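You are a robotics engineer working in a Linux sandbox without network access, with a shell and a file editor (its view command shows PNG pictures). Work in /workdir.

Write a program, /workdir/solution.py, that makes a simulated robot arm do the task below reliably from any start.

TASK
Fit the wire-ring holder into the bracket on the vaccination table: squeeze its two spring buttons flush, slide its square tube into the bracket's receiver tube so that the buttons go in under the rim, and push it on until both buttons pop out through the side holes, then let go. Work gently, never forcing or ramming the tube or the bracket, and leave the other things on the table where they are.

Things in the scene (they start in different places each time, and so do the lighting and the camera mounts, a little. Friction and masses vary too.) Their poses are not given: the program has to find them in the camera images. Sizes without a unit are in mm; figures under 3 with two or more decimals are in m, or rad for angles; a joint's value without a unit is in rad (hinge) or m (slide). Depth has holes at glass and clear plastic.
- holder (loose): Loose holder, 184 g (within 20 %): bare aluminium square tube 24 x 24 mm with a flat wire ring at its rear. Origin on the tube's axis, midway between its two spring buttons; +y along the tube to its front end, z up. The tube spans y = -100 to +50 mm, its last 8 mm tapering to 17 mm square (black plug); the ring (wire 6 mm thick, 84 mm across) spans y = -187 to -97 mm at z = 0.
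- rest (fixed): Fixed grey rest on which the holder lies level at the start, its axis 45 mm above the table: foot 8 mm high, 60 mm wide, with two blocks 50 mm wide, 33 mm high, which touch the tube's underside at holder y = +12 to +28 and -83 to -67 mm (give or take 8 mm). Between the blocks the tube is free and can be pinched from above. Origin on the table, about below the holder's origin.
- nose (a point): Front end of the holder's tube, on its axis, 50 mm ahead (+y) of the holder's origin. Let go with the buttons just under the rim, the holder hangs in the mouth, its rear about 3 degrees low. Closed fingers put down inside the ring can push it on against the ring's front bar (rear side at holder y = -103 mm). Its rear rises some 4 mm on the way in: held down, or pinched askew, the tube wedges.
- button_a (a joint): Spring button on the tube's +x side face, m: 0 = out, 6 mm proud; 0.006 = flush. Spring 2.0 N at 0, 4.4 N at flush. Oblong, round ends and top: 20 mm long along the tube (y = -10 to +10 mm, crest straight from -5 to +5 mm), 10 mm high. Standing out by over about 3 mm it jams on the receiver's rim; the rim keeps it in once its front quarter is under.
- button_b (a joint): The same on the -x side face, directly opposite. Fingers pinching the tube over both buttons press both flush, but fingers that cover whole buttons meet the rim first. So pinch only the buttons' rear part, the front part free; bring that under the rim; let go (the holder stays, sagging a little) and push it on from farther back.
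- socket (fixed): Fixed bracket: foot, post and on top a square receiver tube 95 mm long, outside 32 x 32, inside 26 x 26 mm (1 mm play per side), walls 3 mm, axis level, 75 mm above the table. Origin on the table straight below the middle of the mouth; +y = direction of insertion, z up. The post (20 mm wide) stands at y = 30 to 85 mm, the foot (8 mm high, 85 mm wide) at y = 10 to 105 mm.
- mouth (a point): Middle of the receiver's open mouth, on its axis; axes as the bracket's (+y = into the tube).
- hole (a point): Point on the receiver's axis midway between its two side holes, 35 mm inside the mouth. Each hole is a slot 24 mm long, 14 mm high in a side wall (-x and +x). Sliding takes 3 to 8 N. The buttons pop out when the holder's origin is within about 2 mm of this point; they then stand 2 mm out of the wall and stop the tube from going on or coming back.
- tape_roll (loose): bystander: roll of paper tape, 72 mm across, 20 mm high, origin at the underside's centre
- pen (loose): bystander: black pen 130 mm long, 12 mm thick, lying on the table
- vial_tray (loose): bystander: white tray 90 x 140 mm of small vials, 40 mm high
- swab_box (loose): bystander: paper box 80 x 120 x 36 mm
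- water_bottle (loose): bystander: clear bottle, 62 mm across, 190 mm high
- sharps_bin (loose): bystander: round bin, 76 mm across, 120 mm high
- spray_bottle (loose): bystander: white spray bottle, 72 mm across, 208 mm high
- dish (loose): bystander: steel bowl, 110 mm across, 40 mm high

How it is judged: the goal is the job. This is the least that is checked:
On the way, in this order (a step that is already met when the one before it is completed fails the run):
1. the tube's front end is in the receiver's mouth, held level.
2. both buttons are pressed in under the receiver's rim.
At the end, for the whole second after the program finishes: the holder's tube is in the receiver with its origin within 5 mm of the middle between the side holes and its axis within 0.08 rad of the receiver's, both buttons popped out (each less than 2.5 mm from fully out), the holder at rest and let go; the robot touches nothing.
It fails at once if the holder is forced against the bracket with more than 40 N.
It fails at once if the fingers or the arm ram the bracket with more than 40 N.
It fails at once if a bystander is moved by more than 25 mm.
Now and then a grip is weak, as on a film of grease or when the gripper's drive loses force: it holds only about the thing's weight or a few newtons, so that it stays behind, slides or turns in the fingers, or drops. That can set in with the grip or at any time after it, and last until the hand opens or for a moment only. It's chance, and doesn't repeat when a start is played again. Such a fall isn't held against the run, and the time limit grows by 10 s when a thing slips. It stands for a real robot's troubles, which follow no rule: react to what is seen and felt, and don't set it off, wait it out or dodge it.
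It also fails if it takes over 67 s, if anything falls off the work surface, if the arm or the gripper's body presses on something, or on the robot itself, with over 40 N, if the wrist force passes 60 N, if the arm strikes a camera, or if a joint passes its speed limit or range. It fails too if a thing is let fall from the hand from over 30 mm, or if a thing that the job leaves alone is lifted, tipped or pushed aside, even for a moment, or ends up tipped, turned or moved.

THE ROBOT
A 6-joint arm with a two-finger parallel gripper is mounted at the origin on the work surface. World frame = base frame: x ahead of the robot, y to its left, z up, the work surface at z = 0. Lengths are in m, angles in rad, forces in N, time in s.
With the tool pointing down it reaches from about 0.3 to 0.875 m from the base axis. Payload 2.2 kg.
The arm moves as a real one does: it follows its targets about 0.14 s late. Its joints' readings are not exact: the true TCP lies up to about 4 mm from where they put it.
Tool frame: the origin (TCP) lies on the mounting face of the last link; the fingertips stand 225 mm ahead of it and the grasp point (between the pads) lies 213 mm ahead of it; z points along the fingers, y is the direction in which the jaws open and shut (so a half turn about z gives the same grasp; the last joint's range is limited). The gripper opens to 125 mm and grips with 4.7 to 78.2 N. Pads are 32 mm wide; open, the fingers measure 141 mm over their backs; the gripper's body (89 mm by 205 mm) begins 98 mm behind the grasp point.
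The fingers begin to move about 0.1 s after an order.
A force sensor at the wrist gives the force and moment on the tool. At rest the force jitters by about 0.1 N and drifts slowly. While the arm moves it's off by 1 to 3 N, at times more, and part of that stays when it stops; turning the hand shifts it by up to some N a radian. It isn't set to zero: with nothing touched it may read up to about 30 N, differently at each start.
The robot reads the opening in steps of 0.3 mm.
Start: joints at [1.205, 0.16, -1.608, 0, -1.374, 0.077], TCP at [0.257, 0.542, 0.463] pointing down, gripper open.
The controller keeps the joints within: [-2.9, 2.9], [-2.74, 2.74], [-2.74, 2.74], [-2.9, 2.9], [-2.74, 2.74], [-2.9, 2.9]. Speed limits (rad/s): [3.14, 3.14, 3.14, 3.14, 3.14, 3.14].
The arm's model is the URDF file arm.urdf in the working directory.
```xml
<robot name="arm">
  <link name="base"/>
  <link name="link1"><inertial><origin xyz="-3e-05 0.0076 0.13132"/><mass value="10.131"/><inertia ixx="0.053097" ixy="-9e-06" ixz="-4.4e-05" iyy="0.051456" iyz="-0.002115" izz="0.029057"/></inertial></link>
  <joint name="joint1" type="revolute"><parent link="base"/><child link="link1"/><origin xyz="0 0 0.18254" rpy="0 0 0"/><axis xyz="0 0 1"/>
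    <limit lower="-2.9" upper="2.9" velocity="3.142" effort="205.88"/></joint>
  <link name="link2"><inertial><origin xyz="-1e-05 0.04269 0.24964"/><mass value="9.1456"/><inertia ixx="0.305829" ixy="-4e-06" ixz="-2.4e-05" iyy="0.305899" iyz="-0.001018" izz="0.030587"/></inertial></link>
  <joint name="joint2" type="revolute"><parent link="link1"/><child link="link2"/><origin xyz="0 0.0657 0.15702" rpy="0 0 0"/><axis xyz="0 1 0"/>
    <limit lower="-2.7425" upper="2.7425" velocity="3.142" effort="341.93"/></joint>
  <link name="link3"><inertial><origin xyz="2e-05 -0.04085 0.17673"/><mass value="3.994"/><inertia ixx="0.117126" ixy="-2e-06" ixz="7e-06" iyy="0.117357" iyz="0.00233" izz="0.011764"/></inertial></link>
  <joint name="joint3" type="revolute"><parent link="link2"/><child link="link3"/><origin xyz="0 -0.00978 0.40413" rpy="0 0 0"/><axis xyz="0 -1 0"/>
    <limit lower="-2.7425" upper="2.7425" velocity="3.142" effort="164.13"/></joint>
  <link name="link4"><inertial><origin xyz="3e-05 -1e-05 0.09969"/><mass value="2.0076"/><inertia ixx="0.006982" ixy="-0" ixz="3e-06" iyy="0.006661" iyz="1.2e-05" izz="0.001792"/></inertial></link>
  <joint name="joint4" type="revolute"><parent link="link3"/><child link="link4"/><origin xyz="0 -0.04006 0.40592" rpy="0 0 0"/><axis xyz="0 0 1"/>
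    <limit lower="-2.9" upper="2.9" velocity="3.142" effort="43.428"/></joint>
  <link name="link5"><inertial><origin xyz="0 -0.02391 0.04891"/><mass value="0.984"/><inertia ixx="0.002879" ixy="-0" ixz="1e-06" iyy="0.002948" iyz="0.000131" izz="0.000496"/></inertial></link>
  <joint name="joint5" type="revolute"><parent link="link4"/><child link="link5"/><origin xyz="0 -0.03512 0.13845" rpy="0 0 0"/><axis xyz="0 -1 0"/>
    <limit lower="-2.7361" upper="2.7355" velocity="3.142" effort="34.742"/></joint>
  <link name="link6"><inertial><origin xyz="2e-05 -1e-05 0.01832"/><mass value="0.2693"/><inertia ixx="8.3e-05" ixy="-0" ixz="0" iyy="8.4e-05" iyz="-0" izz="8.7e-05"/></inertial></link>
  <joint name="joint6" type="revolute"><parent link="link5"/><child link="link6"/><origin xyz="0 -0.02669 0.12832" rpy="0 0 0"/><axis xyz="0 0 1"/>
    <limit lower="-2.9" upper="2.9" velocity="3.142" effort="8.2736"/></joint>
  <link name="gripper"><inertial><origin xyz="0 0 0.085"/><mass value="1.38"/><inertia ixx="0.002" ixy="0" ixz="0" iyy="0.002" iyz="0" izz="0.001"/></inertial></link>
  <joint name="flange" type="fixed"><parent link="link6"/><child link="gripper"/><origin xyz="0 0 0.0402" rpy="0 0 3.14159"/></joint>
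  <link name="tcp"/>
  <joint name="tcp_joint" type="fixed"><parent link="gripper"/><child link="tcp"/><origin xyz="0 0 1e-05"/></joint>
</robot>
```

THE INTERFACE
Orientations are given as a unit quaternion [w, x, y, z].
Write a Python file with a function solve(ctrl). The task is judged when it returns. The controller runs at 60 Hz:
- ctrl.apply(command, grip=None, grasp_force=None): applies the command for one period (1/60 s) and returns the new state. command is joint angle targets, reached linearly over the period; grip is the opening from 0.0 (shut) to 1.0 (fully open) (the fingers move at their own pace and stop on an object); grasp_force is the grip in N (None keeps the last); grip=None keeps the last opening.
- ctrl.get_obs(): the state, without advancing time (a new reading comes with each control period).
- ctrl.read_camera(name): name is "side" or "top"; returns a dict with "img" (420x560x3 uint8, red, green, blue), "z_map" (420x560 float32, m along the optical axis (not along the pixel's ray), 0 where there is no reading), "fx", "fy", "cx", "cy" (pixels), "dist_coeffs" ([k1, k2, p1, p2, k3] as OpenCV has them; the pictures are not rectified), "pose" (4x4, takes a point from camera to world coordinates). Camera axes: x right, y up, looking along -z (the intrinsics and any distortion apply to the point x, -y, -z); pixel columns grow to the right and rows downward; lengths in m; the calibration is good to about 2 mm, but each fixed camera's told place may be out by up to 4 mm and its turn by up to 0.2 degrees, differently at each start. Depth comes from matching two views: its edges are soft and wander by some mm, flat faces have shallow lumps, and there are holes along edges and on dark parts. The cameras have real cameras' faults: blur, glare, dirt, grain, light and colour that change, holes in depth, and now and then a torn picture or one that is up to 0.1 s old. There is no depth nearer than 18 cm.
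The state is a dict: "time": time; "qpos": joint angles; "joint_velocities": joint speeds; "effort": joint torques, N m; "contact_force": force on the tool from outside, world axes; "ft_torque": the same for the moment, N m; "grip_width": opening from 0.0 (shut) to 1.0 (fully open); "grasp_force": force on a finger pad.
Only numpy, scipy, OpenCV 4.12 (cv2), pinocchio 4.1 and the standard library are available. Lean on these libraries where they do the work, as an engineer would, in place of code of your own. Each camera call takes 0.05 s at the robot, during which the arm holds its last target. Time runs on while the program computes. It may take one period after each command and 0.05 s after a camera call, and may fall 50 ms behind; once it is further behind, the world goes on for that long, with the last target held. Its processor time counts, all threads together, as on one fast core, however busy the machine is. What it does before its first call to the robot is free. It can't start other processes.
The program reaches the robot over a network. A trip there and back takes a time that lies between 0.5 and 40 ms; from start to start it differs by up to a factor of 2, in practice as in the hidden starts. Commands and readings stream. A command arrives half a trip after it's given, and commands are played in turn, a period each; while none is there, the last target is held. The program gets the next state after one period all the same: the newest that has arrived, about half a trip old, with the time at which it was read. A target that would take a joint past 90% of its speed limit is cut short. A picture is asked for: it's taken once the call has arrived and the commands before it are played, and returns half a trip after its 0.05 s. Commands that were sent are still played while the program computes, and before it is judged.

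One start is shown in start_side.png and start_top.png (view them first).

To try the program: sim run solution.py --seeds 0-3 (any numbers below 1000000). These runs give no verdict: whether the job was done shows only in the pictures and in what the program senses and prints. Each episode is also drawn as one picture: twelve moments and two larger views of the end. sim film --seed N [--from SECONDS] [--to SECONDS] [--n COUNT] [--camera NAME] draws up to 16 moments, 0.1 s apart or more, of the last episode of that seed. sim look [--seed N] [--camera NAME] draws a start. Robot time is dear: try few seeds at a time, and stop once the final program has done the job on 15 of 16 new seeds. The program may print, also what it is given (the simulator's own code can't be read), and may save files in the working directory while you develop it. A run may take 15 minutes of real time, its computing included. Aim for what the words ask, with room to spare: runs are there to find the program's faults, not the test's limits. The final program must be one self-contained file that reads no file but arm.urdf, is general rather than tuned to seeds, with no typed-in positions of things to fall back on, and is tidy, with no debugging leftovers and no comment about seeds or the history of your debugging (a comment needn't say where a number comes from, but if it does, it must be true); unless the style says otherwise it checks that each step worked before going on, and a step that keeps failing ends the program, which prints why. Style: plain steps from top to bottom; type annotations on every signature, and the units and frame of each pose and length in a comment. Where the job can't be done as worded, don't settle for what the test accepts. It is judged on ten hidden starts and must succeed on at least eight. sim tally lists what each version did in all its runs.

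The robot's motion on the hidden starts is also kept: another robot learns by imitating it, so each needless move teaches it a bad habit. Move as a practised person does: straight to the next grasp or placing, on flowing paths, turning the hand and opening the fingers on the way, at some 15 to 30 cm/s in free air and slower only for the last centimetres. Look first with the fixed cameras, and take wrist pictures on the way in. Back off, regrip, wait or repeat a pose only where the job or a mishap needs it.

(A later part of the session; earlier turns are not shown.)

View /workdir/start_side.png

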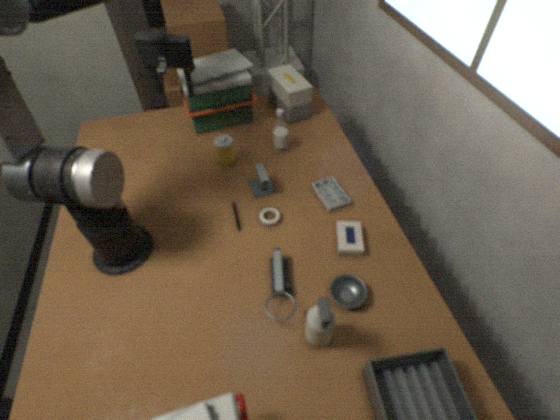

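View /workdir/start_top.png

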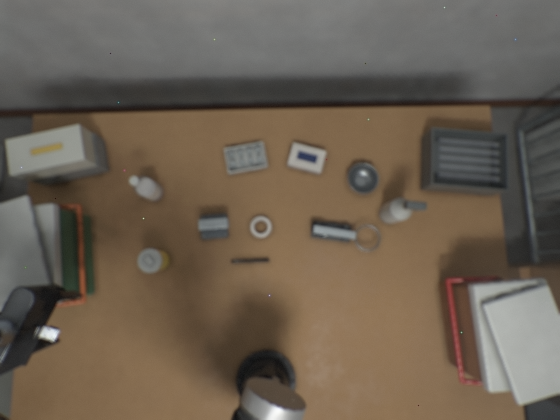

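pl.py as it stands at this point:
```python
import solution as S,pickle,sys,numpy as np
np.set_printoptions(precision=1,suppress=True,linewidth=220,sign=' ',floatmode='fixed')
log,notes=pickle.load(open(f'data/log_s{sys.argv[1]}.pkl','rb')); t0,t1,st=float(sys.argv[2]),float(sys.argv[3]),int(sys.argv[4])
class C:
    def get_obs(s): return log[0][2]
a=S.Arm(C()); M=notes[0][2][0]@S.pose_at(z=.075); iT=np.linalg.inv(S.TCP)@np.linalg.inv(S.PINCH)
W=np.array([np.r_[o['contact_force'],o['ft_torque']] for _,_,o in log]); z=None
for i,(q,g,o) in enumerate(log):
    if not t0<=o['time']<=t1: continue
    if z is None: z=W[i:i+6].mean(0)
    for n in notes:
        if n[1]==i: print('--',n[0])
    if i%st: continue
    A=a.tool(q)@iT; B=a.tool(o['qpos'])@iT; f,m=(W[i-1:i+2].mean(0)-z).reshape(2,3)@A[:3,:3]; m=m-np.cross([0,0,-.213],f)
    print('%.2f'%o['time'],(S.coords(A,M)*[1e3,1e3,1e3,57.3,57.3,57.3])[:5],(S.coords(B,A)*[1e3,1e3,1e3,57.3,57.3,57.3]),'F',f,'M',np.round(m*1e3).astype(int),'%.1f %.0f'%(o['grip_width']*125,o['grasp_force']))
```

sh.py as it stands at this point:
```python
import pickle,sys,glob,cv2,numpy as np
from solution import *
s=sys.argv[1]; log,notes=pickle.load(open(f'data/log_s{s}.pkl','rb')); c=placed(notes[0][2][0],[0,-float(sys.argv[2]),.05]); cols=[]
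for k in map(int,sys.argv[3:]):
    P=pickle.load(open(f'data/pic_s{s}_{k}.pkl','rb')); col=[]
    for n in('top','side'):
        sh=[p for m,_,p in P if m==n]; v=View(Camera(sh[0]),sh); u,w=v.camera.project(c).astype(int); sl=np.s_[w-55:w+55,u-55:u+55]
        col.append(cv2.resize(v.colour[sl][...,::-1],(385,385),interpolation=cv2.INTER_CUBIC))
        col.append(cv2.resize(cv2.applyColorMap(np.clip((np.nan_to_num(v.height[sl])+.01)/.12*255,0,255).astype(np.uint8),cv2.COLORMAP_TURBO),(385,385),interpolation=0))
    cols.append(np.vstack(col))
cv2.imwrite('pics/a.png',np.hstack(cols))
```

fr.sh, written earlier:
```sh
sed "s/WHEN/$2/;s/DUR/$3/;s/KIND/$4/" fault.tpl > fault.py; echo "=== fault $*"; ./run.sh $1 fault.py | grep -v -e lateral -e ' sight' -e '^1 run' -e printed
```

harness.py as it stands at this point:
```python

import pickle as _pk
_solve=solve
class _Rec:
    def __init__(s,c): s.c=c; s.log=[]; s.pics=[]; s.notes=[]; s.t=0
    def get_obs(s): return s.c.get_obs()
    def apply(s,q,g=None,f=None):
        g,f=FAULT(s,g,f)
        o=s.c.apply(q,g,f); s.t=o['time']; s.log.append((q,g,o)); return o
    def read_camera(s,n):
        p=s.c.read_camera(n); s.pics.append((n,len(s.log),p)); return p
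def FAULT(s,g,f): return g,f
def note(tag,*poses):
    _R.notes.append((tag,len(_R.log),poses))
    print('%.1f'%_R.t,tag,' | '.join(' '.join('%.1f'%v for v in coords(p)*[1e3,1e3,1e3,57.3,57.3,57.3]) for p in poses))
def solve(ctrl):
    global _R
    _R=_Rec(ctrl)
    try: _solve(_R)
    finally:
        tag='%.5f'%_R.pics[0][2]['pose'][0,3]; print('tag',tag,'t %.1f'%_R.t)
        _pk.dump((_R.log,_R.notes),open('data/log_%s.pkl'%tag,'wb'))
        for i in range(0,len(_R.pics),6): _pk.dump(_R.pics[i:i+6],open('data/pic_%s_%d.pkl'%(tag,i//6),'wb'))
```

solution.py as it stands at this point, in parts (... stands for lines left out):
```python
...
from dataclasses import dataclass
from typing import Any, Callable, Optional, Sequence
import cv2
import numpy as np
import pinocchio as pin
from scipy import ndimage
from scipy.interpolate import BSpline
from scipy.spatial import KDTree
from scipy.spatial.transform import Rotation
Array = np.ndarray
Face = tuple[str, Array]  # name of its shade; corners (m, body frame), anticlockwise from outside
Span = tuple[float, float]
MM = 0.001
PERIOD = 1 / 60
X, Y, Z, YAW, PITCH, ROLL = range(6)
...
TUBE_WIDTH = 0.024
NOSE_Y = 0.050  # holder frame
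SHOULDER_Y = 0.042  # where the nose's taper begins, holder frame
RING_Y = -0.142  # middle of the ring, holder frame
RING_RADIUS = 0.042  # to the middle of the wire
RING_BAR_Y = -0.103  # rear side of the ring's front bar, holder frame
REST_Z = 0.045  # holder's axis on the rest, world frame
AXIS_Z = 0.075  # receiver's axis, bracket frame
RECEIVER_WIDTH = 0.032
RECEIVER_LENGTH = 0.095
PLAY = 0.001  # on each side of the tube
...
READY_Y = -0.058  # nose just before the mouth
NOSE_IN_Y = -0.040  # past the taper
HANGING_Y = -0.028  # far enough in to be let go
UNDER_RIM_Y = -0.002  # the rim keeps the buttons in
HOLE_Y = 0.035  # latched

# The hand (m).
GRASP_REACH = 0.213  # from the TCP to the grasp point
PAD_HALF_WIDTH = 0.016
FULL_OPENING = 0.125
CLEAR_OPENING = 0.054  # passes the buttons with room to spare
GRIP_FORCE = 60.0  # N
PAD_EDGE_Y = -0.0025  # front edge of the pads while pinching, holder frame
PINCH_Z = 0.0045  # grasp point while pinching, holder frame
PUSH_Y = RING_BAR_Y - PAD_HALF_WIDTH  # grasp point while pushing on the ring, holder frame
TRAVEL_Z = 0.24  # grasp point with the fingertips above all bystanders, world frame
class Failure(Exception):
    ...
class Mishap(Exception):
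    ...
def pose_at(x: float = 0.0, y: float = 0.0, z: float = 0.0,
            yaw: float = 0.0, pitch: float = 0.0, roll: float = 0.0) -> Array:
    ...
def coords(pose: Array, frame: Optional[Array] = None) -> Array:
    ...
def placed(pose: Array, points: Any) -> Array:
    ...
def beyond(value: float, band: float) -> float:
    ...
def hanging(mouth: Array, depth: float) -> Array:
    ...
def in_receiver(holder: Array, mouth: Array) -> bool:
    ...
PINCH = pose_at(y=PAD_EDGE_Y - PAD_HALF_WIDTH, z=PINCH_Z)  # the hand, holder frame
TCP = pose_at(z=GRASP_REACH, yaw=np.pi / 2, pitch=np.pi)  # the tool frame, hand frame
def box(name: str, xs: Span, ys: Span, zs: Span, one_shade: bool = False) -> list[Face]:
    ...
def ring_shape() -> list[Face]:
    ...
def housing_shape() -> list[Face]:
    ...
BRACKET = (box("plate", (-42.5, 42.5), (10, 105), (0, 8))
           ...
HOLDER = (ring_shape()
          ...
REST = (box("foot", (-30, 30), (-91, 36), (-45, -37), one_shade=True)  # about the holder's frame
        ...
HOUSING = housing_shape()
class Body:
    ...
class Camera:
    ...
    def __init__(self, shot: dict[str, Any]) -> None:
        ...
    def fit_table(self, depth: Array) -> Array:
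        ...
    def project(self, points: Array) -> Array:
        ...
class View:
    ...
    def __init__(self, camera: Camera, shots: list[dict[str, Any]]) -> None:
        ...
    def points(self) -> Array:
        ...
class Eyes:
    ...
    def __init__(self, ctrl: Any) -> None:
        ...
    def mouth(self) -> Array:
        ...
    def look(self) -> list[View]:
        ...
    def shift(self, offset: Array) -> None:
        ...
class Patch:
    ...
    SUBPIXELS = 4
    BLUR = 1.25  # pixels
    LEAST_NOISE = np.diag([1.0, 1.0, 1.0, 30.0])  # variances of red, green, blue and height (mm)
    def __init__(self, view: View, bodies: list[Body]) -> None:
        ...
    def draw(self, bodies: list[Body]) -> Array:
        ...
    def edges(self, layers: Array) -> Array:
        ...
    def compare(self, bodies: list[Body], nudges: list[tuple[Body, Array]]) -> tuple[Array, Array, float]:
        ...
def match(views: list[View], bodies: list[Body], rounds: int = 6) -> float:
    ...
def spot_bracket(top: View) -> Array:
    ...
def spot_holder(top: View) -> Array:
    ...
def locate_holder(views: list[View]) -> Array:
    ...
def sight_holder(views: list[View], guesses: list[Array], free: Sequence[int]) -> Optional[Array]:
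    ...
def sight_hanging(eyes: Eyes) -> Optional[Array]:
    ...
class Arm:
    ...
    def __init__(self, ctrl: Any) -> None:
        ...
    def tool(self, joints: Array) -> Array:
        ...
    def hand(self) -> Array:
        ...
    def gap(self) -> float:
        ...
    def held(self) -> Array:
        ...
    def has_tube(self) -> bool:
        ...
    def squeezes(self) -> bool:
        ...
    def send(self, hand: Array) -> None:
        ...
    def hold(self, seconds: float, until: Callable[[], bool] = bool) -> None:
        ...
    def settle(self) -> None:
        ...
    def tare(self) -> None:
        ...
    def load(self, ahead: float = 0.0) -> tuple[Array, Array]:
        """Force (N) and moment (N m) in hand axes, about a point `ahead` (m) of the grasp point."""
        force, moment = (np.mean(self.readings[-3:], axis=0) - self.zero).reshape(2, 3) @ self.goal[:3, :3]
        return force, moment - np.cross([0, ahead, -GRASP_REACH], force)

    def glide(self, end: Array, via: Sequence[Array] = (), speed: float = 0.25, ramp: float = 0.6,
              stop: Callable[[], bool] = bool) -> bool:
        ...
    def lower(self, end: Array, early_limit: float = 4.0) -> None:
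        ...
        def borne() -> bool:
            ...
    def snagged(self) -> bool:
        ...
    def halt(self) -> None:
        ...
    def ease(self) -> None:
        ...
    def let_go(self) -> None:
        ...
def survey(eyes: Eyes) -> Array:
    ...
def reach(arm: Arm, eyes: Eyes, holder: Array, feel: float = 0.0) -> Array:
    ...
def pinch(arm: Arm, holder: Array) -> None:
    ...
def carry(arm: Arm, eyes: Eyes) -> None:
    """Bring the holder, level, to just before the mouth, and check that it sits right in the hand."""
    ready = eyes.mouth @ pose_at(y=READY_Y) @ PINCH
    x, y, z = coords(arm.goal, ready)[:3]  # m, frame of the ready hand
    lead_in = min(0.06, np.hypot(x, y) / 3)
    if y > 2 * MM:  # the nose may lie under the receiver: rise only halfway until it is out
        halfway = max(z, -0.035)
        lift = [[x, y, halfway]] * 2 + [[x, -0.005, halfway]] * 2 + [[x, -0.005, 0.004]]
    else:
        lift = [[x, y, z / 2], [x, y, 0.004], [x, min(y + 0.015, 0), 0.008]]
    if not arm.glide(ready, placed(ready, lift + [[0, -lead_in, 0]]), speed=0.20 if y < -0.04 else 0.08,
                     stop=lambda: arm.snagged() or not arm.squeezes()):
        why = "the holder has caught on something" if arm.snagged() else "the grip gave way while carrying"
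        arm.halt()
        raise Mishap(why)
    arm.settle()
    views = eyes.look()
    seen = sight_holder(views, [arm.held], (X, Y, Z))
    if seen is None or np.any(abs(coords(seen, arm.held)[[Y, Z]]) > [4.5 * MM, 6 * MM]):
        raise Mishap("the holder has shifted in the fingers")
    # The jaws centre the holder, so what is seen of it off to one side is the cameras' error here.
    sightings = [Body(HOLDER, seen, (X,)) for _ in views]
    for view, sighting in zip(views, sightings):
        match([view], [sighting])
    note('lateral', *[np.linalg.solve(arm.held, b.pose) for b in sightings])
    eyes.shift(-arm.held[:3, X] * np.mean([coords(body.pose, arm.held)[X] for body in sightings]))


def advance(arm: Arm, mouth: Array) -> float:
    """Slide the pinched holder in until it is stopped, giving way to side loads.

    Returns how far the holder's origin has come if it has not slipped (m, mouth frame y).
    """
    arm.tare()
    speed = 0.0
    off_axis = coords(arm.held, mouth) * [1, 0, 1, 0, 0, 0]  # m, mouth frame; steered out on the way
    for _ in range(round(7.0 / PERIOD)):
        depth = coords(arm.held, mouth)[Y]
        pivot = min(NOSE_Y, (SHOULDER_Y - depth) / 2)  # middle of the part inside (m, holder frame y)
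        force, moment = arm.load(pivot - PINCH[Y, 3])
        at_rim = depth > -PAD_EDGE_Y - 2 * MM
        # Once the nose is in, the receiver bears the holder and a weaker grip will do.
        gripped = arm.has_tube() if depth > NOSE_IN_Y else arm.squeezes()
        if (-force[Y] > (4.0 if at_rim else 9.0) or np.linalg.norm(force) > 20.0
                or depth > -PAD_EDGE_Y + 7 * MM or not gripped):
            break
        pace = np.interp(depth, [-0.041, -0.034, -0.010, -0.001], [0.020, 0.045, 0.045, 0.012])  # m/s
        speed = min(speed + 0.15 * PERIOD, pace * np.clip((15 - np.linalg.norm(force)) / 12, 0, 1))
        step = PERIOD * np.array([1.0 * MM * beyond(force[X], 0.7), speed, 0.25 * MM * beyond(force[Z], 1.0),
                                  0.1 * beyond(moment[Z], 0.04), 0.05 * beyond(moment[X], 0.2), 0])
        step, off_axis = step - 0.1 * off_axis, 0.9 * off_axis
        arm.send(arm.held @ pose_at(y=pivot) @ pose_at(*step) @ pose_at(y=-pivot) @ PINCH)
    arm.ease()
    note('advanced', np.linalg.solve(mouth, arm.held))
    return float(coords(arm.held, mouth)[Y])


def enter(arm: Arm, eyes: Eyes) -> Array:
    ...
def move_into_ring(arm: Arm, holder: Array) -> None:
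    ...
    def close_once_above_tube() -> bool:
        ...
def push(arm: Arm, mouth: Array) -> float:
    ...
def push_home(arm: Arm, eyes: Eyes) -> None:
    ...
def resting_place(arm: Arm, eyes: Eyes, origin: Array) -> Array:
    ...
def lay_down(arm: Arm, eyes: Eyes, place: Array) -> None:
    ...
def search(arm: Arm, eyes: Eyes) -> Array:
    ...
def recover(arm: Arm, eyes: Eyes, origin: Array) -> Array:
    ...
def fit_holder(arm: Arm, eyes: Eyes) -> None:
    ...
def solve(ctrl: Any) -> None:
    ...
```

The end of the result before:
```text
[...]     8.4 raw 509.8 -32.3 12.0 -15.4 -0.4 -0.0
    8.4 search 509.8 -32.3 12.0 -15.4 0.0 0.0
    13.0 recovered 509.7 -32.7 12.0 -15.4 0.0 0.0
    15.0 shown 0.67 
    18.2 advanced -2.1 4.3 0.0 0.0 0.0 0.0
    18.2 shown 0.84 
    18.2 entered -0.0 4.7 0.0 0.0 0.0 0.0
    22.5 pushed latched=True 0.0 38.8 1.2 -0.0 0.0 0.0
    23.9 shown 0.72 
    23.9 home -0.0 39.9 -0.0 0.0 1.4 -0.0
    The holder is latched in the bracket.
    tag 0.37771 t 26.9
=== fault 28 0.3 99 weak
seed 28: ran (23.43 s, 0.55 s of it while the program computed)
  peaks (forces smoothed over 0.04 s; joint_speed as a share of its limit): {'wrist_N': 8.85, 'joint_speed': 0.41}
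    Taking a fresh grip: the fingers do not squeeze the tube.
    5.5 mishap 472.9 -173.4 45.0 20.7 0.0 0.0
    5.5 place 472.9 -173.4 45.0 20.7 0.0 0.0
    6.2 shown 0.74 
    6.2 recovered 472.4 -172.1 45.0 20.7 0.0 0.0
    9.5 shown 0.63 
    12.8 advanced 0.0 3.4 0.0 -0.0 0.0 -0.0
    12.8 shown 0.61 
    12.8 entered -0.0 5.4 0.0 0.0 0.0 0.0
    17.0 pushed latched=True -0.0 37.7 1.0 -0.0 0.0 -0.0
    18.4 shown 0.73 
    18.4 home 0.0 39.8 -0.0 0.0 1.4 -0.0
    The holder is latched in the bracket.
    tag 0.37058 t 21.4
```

```bash
cd /workdir; python3 pl.py 24 15.6 16.5 3 | cut -c1-6,66-; echo;  python3 pl.py 25 5.5 6.4 3| cut -c1-6,70-; echo; python3 pl.py 26 7.3 8.8 3| cut -c1-6,70-
cat > df.py <<'E'
import pickle,sys,glob,cv2,numpy as np
from solution import *
rows=[]
for s in sys.argv[1:]:
    n=len(glob.glob(f'data/pic_s{s}_*')); I=[]
    for k in (0,n-1):
        sh=[p for m,_,p in pickle.load(open(f'data/pic_s{s}_{k}.pkl','rb')) if m=='top']; g=View(Camera(sh[0]),sh).colour[135:295,120:420].mean(2); I.append(np.clip(g*130/np.median(g),0,255))
    rows.append(cv2.resize(np.dstack([I[0],I[0],I[1]]).astype(np.uint8),None,fx=2.5,fy=2.5,interpolation=cv2.INTER_CUBIC))
cv2.imwrite('pics/b.png',np.hstack([np.vstack(rows[::2]),np.vstack(rows[1::2])]))
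E
python3 df.py 20 21 22 24 26 27; python3 sh.py 21 .14 2 4
```

View /workdir/pics/b.png

View /workdir/pics/a.png

```text
15.61 0.0] F [-0.0  0.1 -0.0] M [-6  4 -3] 53.9 0
15.66 0.0] F [ 0.0 -0.0  0.0] M [ 2  2  2] 53.9 0
15.71 0.0] F [ 0.1 -0.1 -0.0] M [17  1 -4] 53.9 0
15.76 0.0] F [-0.0 -0.0 -0.1] M [ 20   0   3] 53.9 0
15.81 0.0] F [-0.0 -0.1  0.0] M [33 -5  1] 49.6 0
15.86 0.0] F [-1.4  0.1  0.5] M [ 19 -94  -1] 39.0 1
15.91 0.0] F [-0.2 -0.6  0.2] M [ 62 -20 -14] 26.3 4
15.96 0.0] F [-0.1 -0.2  0.3] M [ 166   49    7] 23.9 60
16.01 0.0] F [-0.2 -0.3  0.1] M [124 -30   9] 23.9 60
16.06 0.0] F [-0.2 -0.3  0.0] M [142 -33   5] 23.9 60
16.11 0.0] F [-0.4 -0.3  0.2] M [ 83 -49 -30] 23.9 60
16.16 0.0] F [-0.3 -0.1  0.3] M [ 41   1 -33] 23.9 11
-- mis
-- pla
16.21 0.0] F [-0.2 -0.2 -0.2] M [ 69 -40   4] 24.5 4
16.26 0.0] F [-0.1 -0.1 -0.2] M [ 55 -21   9] 30.7 3
16.31 0.0] F [-0.2 -0.2 -0.4] M [ 92 -35  12] 23.9 60
16.36 0.0] F [-0.1 -0.2 -0.1] M [103  -1  10] 23.9 60
16.41 0.0] F [-0.1  0.4  0.7] M [ 76  -4 -53] 23.9 60
16.46 0.0] F [ 0.0  2.8  1.2] M [-48  55 -30] 23.9 60

5.51 [0.0] F [ 0.0 -0.3  0.1] M [39 24 -7] 30.7 3
5.56 [0.0] F [ 0.0 -0.0  0.2] M [ 1  5  1] 23.9 60
5.61 [0.0] F [-0.1 -0.2 -0.9] M [  8 -38  -1] 23.9 60
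5.66 [0.0] F [-0.3 -0.4 -1.0] M [  6 -38 -10] 23.9 60
5.71 [0.0] F [-0.2 -0.5 -1.1] M [ 29 -14  -6] 23.9 60
5.76 [0.0] F [-0.2 -0.5 -1.0] M [ 28 -15 -10] 23.9 60
5.81 [0.0] F [-0.3 -0.5 -1.0] M [ 23 -51  -3] 23.9 60
5.86 [0.0] F [ 0.0 -0.3 -1.4] M [-26 -13  -1] 23.9 60
5.91 [0.1   0.1] F [-0.5 -0.0 -2.2] M [-67 -79  -3] 23.9 60
5.96 [0.1   0.1] F [-0.4 -0.1 -2.0] M [-64 -21  -6] 23.9 20
6.01 [0.0] F [-1.1  0.6 -1.8] M [-114  -97  -14] 23.9 60
-- mis
-- pla
6.06 [0.2] F [-1.4  0.8  1.7] M [-193 -171   -5] 23.9 60
6.11 [0.5] F [ 2.2 -1.6  1.4] M [  63  107    4] 23.9 60
6.16 [0.2] F [-0.8 -0.2 -1.8] M [-30 -85 -10] 23.9 60
6.21 [0.1] F [-1.2  2.2  3.2] M [-395 -135   16] 23.9 60
6.26 [0.1] F [-0.4  0.1  1.2] M [-47  48 -35] 23.9 60
6.31 [0.0] F [-0.6  1.0  4.9] M [-245  -30  -30] 23.9 60
6.36 [0.0] F [-1.4  0.7  4.3] M [-193   18  -72] 23.9 60

7.33 [0.0] F [ 0.1 -0.0 -0.1] M [ 11  10   0] 53.9 0
7.38 [0.0] F [-0.1  0.0  0.2] M [ -6 -18  -2] 53.9 0
7.43 [0.1] F [-0.3 -0.1  0.9] M [  0 -81  -8] 53.9 0
7.48 [0.2] F [ 0.3 -0.3  0.8] M [12  8 -9] 53.9 0
7.53 [0.1] F [ 0.4 -0.1  0.3] M [  1  32 -12] 53.9 0
7.58 [0.0] F [-0.3  0.3 -0.8] M [-40 -67   1] 53.9 0
7.63 [0.1] F [-0.4  0.3 -0.8] M [-62 -54   2] 53.6 0
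7.68 [0.1] F [-0.2  0.5 -0.3] M [-101  -27   -5] 46.5 0
7.73 [0.0] F [ 0.2  0.5 -0.4] M [-114   -7  -13] 35.0 2
7.78 [0.0] F [-0.2  0.1  0.5] M [-118  -44  -19] 23.9 60
7.83 [0.0] F [-0.3 -0.2  0.5] M [-122  -21  -14] 23.9 60
7.88 [0.0] F [-0.3 -0.5  0.4] M [-109  -29  -21] 23.9 60
7.93 [0.0] F [-0.3 -0.7  0.4] M [-107  -25  -23] 23.9 60
7.98 [0.0] F [-0.3 -0.4  0.3] M [-92  12 -31] 23.9 25
8.03 [0.0] F [-0.2 -0.8  0.3] M [-104    1  -22] 23.9 8
-- mis
-- pla
8.08 [0.0] F [-0.2 -0.9  0.1] M [-85  -7 -16] 23.9 6
8.13 [0.0] F [-0.1 -0.8 -0.1] M [-104   -6   -8] 23.9 6
8.18 [0.0] F [-0.2 -1.3 -0.1] M [ 27 -38  -1] 23.9 6
8.23 [0.0] F [-0.2  0.2  0.0] M [-69 -39 -26] 23.9 6
8.28 [0.0] F [-0.0  0.5 -0.3] M [-11 -10 -26] 23.9 6
8.33 [0.0] F [-0.1  0.3 -0.1] M [ -6 -27 -22] 23.9 6
8.38 [0.0] F [-0.1  0.1 -0.2] M [ -7 -28 -31] 23.9 6
8.43 [0.0] F [-0.1  0.1 -0.2] M [ -9 -28 -29] 23.9 6
8.48 [0.0] F [-0.1  0.1 -0.2] M [-19 -34 -36] 23.9 6
8.53 [0.0] F [-0.1  0.2 -0.2] M [-19 -18 -28] 23.9 6
8.58 [0.0] F [-0.1  0.1 -0.1] M [-20 -26 -25] 23.9 6
8.63 [0.0] F [-0.0  0.2 -0.2] M [-23  -9 -26] 23.9 6
8.68 [0.0] F [-0.1  0.1 -0.3] M [-15 -15 -34] 23.9 6
8.73 [0.0] F [-0.1  0.1 -0.1] M [-14 -42 -12] 26.0 0
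8.78 [0.0] F [-0.1  0.1 -0.1] M [ -8 -33  -6] 35.0 0
```

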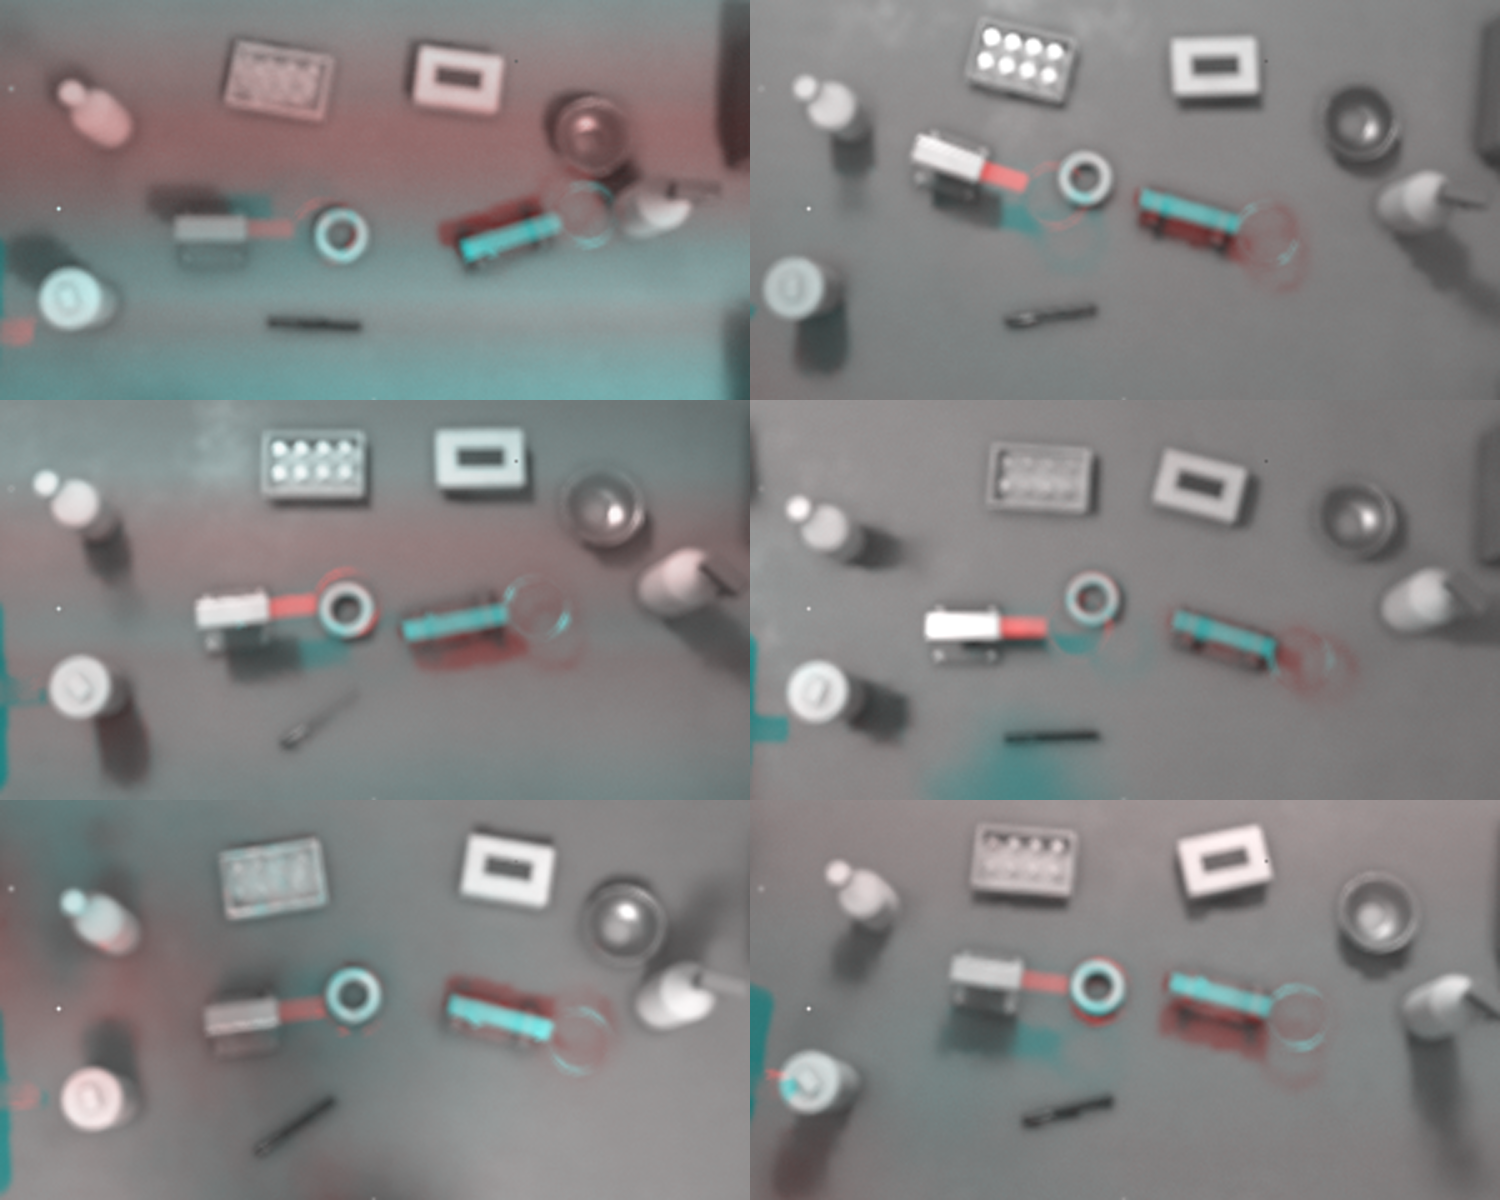

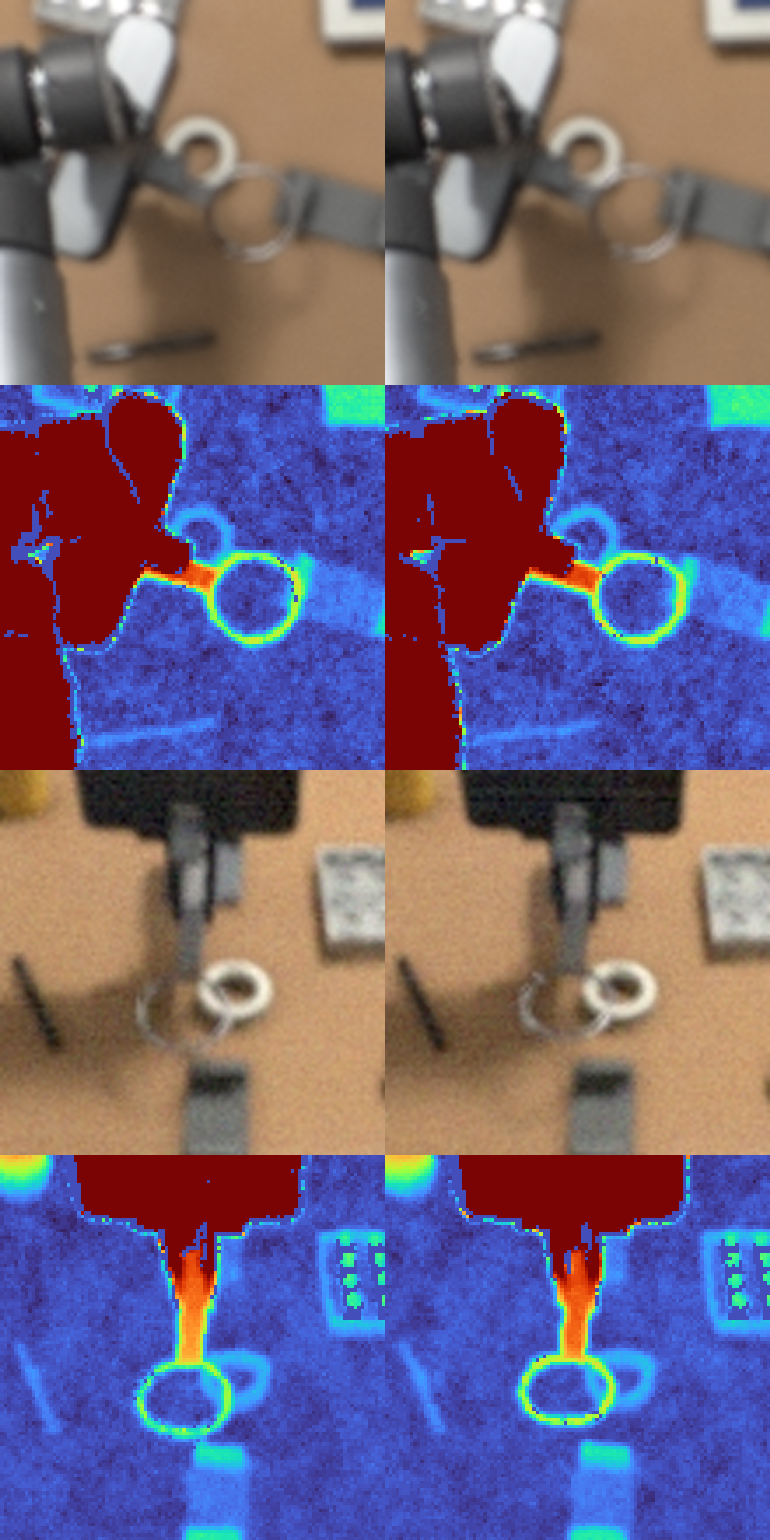

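```bash
cd /workdir; python3 pl.py 21 5.2 7.6 5 | cut -c1-40,70-; cat > t4.py <<'E'
import solution as S,pickle,time,numpy as np,cv2,sys
from solution import *
S.note=lambda *a:None
np.set_printoptions(precision=1,suppress=True,linewidth=220,sign=' ',floatmode='fixed')
U=np.array([1e3,1e3,1e3,57.3,57.3,57.3])
class C:
    def load(s,a,k): P=pickle.load(open(f'data/pic_s{a}_{k}.pkl','rb')); s.P=[p for _,_,p in P]; s.i=P[0][1]
    def read_camera(s,n): return s.P.pop(0)
    def get_obs(s): return log[s.i][2]
for s in (0,3,4,5,6,7,10,12,13,14,15,16,17,21,23,24):
    log,notes=pickle.load(open(f'data/log_s{s}.pkl','rb'))
    c=C(); c.load(s,0); e=Eyes(c); survey(e); c.load(s,1); a=Arm(c); h=Body(HOUSING,a.hand,(X,Y,Z)); match(e.look(),[h]); e.shift((a.hand-h.pose)[:3,3]*[1,1,0])
    c.load(s,2); a=Arm(c); V=e.look()
    o=sight_holder(V,[a.held],(X,Y,Z))
    G=[a.goal@pose_at(pitch=p)@np.linalg.inv(PINCH) for p in np.arange(-.02,.2,.01)]
    n=sight_holder(V,G,(X,Y,PITCH))
    r=Body(ring_shape(),n,(X,Y,Z)); match(V,[r,Body(HOLDER[24:],n)])
    print(s,coords(o,a.held)*U,coords(n,a.held)*U,(coords(r.pose@pose_at(y=RING_Y),a.held@pose_at(y=RING_Y))*U)[:3])
E
OMP_NUM_THREADS=1 python3 t4.py
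```

```text
5.23 [  34.9 -261.4  -30.0    3.0    0.00.1] F [-0.1 -0.1 -0.0] M [ 26 -24  -1] 53.9 0
5.32 [  34.9 -261.4  -30.0    3.0    0.00.0] F [ 0.4  0.2  0.1] M [-26  55  -7] 42.8 0
5.40 [  34.9 -261.4  -30.0    3.0    0.00.0] F [ 0.7  0.5 -0.6] M [-12  68 -13] 23.9 61
5.48 [  34.9 -261.4  -30.0    3.0    0.00.0] F [ 0.6  0.7  0.3] M [-33  54   7] 23.9 60
5.57 [  34.9 -261.4  -29.6    3.0    0.00.0] F [ 0.5  0.9 -0.5] M [-11  37  -2] 23.9 60
5.65 [  34.9 -261.4  -27.4    3.0    0.00.0] F [ 0.6  0.8 -1.6] M [-37  48   3] 23.9 60
5.73 [  34.9 -261.4  -21.7    3.0    0.00.0] F [ 0.8  0.4 -2.8] M [-25  90   3] 23.9 60
5.82 [  34.9 -261.1  -11.7    3.0    0.00.0   0.1] F [ 1.4 -0.1 -2.8] M [  85  217    7] 23.9 60
5.90 [  34.9 -258.0    1.6    3.0    0.00.0   0.3] F [-0.3 -0.2 -4.1] M [113 -15   1] 23.9 60
5.98 [  31.9 -243.4    5.7    2.8    0.00.0   0.2] F [-0.6 -2.3 -2.4] M [ 336 -116    7] 23.9 60
6.07 [  27.4 -227.5    5.7    2.6    0.00.0  -0.3] F [ 0.8 -2.4  0.7] M [301 -54   7] 23.9 60
6.15 [  22.6 -211.7    5.0    2.3    0.00.1  -0.4] F [-0.5  0.6 -0.6] M [ -68 -149    4] 23.9 60
6.23 [  17.7 -195.9    4.3    1.9    0.00.1  -0.4] F [-0.1 -0.0 -1.5] M [ 71 -93  10] 23.9 60
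6.32 [  13.1 -180.1    3.5    1.5    0.00.1  -0.2] F [-0.2 -0.1 -2.2] M [ 99 -70  12] 23.9 60
6.40 [   8.8 -164.2    2.7    1.1    0.00.0  -0.1] F [-0.7  0.6 -2.5] M [ -69 -168    8] 23.9 60
6.48 [   4.9 -148.1    2.0    0.7    0.00.0  -0.1] F [ 0.7  0.0 -1.6] M [  61  109    7] 23.9 60
6.57 [   1.5 -132.0    1.4    0.4    0.00.0  -0.1] F [ 1.2  0.9 -2.4] M [-115  223    3] 23.9 60
6.65 [  -1.4 -115.7    0.8    0.2    0.00.1  -0.2] F [ 0.9  0.3 -1.8] M [  18  109   12] 23.9 60
6.73 [ -3.6 -99.7   0.4   0.0   0.0] [  -0.0] F [-0.5 -0.3 -2.4] M [110 -65   5] 23.9 60
6.82 [ -4.9 -85.4   0.2  -0.0   0.0] [  -0.0] F [ 0.0  0.1 -2.3] M [61 -7  9] 23.9 60
6.90 [ -5.5 -74.5   0.0  -0.0   0.0] [  -0.1] F [ 0.3  1.5 -2.5] M [-186   53    9] 23.9 60
6.98 [ -5.7 -68.0   0.0   0.0   0.0] [  -0.1] F [ 0.2  1.8 -2.6] M [-207   26    6] 23.9 60
7.07 [ -5.7 -65.3   0.0  -0.0   0.0] [ 0F [ 0.6  1.1 -2.8] M [-25  82  19] 23.9 60
7.15 [ -5.7 -64.6   0.0  -0.0   0.0] [ 0F [ 0.7  1.4 -2.2] M [-122  109   12] 23.9 60
7.23 [ -5.7 -64.6  -0.0  -0.0   0.0] [ 0F [ 0.5  0.9 -2.0] M [-72  74   7] 23.9 60
7.32 [ -5.7 -64.6   0.0   0.0   0.0] [ 0F [ 0.7  0.3 -2.3] M [  21  117   13] 23.9 60
7.40 [ -5.7 -64.6  -0.0  -0.0   0.0] [ 0F [ 0.7  0.1 -2.0] M [ 50  98  14] 23.9 60
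0 [ 0.2  0.8  0.1  0.0  0.0 -0.0] [ 0.2  0.7  0.2 -0.0 -0.2 -0.0] [ 0.2  1.0 -0.2]
3 [ 0.8  5.3  1.7 -0.0  0.0 -0.0] [ 2.8  2.1  3.1 -0.0  9.5  0.0] [  2.8   4.3 -19.7]
4 [-0.2 -1.2 -1.6  0.0  0.0 -0.0] [-0.2 -1.4  0.7  0.0  0.7 -0.0] [-0.3 -1.2 -1.1]
5 [ 1.2  0.1  1.7  0.0  0.0  0.0] [ 1.2  0.0 -0.0 -0.0 -0.8  0.0] [ 1.4  0.2  1.1]
6 [ 0.7 -0.3  1.3  0.0  0.0  0.0] [ 0.8 -0.4  0.2 -0.0 -0.4 -0.0] [ 0.8 -0.4  1.4]
7 [ 0.7  0.9 -1.1  0.0  0.0  0.0] [ 0.5  0.8  0.2  0.0  0.3 -0.0] [ 0.4  0.9 -0.4]
10 [ 0.4 -0.6  1.0  0.0  0.0 -0.0] [ 0.4 -0.6  0.2 -0.0 -0.3 -0.0] [ 0.4 -0.5  0.5]
12 [ 0.5 -0.3  1.6  0.0  0.0 -0.0] [ 0.4 -0.4 -0.4  0.0 -0.9  0.0] [ 0.4 -0.5  2.4]
13 [ 0.1 -2.5  3.4  0.0  0.0 -0.0] [ 0.1 -2.6  0.0  0.0 -1.4  0.0] [-0.1 -2.3  2.8]
14 [-0.8 -1.0  1.4 -0.0  0.0 -0.0] [-0.7 -0.9  0.2 -0.0 -0.4 -0.0] [-1.2 -0.9  1.5]
15 [ 0.9  1.2  0.8  0.0  0.0  0.0] [ 0.9  1.2 -0.0  0.0 -0.3  0.0] [ 0.9  1.3  0.7]
16 [ 0.4  0.9 -0.5 -0.0  0.0  0.0] [ 0.3  1.0  0.2 -0.0  0.2  0.0] [ 0.2  1.0 -0.4]
17 [ 0.8 -0.6  0.8  0.0  0.0 -0.0] [ 0.8 -0.7  0.0  0.0 -0.3  0.0] [ 1.0 -0.7  0.8]
21 [ 1.2 -1.3 -6.2  0.0  0.0  0.0] [ 1.3 -1.8  2.0 -0.0  5.0  0.0] [  1.5  -1.2 -11.2]
23 [-0.4 -0.8  0.8  0.0  0.0 -0.0] [-0.2 -1.3 -0.3  0.0 -1.0 -0.0] [-0.6 -1.1  1.6]
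24 [-0.0 -1.3  3.1 -0.0  0.0 -0.0] [ 0.1 -1.3  0.0 -0.0 -1.2 -0.0] [ 0.2 -1.4  2.4]
```

```bash
cd /workdir; python3 - <<'E'
s=open('solution.py').read()
def rep(a,b):
    global s
    assert s.count(a)==1,a
    s=s.replace(a,b)
rep('''    seen = sight_holder(views, [arm.held], (X, Y, Z))
    if seen is None or np.any(abs(coords(seen, arm.held)[[Y, Z]]) > [4.5 * MM, 6 * MM]):
''','''    tipped = [arm.goal @ pose_at(pitch=tip) @ np.linalg.inv(PINCH) for tip in np.arange(-0.03, 0.2, 0.01)]
    seen = sight_holder(views, tipped, (X, Y, PITCH))
    if seen is None:
        raise Mishap("the holder is no longer level in the fingers")
    slid, tip = coords(seen, arm.held)[[Y, PITCH]]
    note('inhand', np.linalg.solve(arm.held, seen))
    if abs(slid) > 4.5 * MM or not -0.06 < tip < 0.035:
''')
rep("np.cross([0, ahead, -GRASP_REACH], force)","np.cross([0, ahead, -SENSOR_Z], force)")
rep("PAD_HALF_WIDTH = 0.016\n","SENSOR_Z = 0.253  # the point about which the wrist sensor gives moments, hand frame\nPAD_HALF_WIDTH = 0.016\n")
rep("0.05 * beyond(moment[X], 0.2)","0.08 * beyond(moment[X], 0.18)")
rep("""or np.linalg.norm(force) > 20.0
                or depth""","""or strain > 20.0
                or depth""")
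rep("        at_rim = depth","        strain = np.linalg.norm([*force, moment[X] / 0.05, moment[Z] / 0.05])  # N\n        at_rim = depth")
rep("np.clip((15 - np.linalg.norm(force)) / 12, 0, 1)","np.clip((15 - strain) / 11, 0, 1)")
open('solution.py','w').write(s)
s=open('harness.py').read()
rep("s.log.append((q,g,o)); return o","s.log.append((q,g,o))\n        return dict(o,grasp_force=60.) if f<5 and HIDE else o")
s+="HIDE=False\n"
open('harness.py','w').write(s)
E
echo "HIDE='KIND'=='grease'" >> fault.tpl
bash fr.sh 30 4.35 0.3 drop; bash fr.sh 31 0.45 99 grease; bash fr.sh 32 2.9 99 grease;  bash fr.sh 33 0.5 1.0 grease
```

```text
=== fault 30 4.35 0.3 drop
seed 30: ran (24.78 s, 0.7 s of it while the program computed)
  peaks (forces smoothed over 0.04 s; joint_speed as a share of its limit): {'wrist_N': 7.19, 'joint_speed': 0.26}
    7.5 shown 0.83 
    7.5 inhand 0.2 0.0 -0.2 -0.0 -0.7 -0.0
    10.2 advanced -0.0 -2.6 0.1 -0.0 0.0 0.0
    10.2 shown 0.14 
    Taking a fresh grip: the buttons are not under the rim.
    10.2 mishap 513.4 122.2 75.1 4.0 0.0 0.0
    10.2 shown 0.60 
    11.2 shown 0.73 
    11.2 recovered 513.8 117.1 73.5 4.0 3.4 0.0
    14.2 advanced -0.0 5.4 0.0 -0.0 0.0 0.0
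    14.2 shown 0.69 
    14.2 entered -0.0 8.1 0.0 0.0 0.0 0.0
    18.5 pushed latched=True -0.0 39.9 0.9 -0.0 0.0 0.0
    19.8 shown 0.78 
    19.8 home 0.0 39.7 -0.0 0.0 1.4 -0.0
    The holder is latched in the bracket.
    tag 0.39751 t 22.8
=== fault 31 0.45 99 grease
seed 31: ran (39.89 s, 1.3 s of it while the program computed)
  peaks (forces smoothed over 0.04 s; joint_speed as a share of its limit): {'wrist_N': 6.97, 'joint_speed': 0.28}
    8.2 shown 0.00 
    Taking a fresh grip: the holder is no longer level in the fingers.
    8.2 mishap 585.8 36.6 75.0 -0.7 0.0 0.0
    8.2 place 655.8 36.6 12.0 -0.7 0.0 0.0
    12.0 shown 0.76 
    12.0 recovered 655.8 35.9 12.0 -0.7 0.0 0.0
    Taking a fresh grip: the grip gave way while carrying.
    13.1 mishap 655.9 36.0 12.7 -0.8 -0.0 0.0
    13.1 place 655.8 35.9 12.0 -0.7 0.0 0.0
    13.9 shown 0.73 
    13.9 recovered 655.8 35.9 12.0 -0.7 0.0 0.0
    Taking a fresh grip: the grip gave way while carrying.
    15.5 mishap 655.6 35.9 38.4 -0.7 0.0 -0.0
    15.5 place 655.8 35.9 12.0 -0.7 0.0 0.0
    17.7 raw 654.9 43.0 12.8 0.1 0.4 -0.0
    17.7 search 654.9 43.0 12.0 0.1 0.0 0.0
    22.5 recovered 655.4 41.7 12.0 0.1 0.0 0.0
    25.3 shown 0.88 
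    25.3 inhand 0.3 -1.0 0.2 -0.0 -0.1 -0.0
    28.7 advanced 0.0 4.7 0.0 0.0 0.0 0.0
    28.7 shown 0.75 
    28.7 entered -0.0 4.7 0.0 0.0 0.0 0.0
    33.0 pushed latched=True -0.0 39.3 1.3 0.0 0.0 0.0
    34.4 shown 0.89 
    34.4 home 0.0 39.3 -0.0 0.0 1.4 0.0
    The holder is latched in the bracket.
    tag 0.37076 t 37.5
=== fault 32 2.9 99 grease
seed 32: ran (35.93 s, 1.13 s of it while the program computed)
  peaks (forces smoothed over 0.04 s; joint_speed as a share of its limit): {'wrist_N': 8.16, 'joint_speed': 0.34}
    7.4 shown 0.89 
    7.4 inhand 0.7 -0.3 0.0 0.0 -0.8 -0.0
    10.9 advanced -0.0 -3.4 0.4 -0.0 -0.2 -0.0
    10.9 shown 0.00 
    Taking a fresh grip: the buttons are not under the rim.
    10.9 mishap 504.3 138.3 75.4 -7.5 -0.2 -0.0
    10.9 shown 0.04 
    10.9 place 464.3 88.3 12.0 -7.5 0.0 0.0
    14.8 raw 462.1 89.6 9.6 -3.4 -0.7 0.0
    14.8 search 462.1 89.6 12.0 -3.4 0.0 0.0
    19.5 recovered 461.9 89.8 12.0 -3.4 0.0 0.0
    22.0 shown 0.86 
    22.0 inhand -0.5 -1.9 0.0 -0.0 -0.7 -0.0
    25.0 advanced 0.0 1.0 0.0 0.0 0.0 -0.0
    25.0 shown 0.70 
    25.0 entered -0.0 0.1 0.0 0.0 0.0 0.0
    29.2 pushed latched=True -0.0 35.2 1.3 -0.0 0.0 -0.0
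    30.6 shown 0.76 
    30.6 home -0.0 39.5 -0.0 0.0 1.4 -0.0
    The holder is latched in the bracket.
    tag 0.39389 t 33.4
=== fault 33 0.5 1.0 grease
seed 33: ran (32.15 s, 0.89 s of it while the program computed)
  peaks (forces smoothed over 0.04 s; joint_speed as a share of its limit): {'wrist_N': 21.27, 'joint_speed': 0.33}
    Taking a fresh grip: the grip gave way while carrying.
    6.8 mishap 522.0 -86.6 81.6 -4.4 -0.2 -0.2
    6.8 place 462.0 -76.6 12.0 -4.4 0.0 0.0
    9.1 shown 0.07 
    11.2 raw 512.6 -107.9 27.8 6.4 -23.6 -1.5
    11.2 search 512.6 -107.9 27.8 6.4 -23.6 0.0
    15.9 recovered 512.1 -107.3 27.8 6.4 -23.6 0.0
    18.3 shown 0.83 
    18.3 inhand -0.1 -0.2 -0.2 0.0 -0.7 0.0
    21.5 advanced 0.0 2.9 -0.9 0.0 -0.0 0.0
    21.5 shown 0.79 
    21.5 entered -0.0 3.7 0.0 -0.0 0.0 0.0
    25.7 pushed latched=True -0.0 37.0 1.1 -0.0 0.0 -0.0
    27.1 shown 0.67 
    27.1 home -0.0 39.9 -0.0 -0.0 1.4 0.0
    The holder is latched in the bracket.
    tag 0.39844 t 30.0
```

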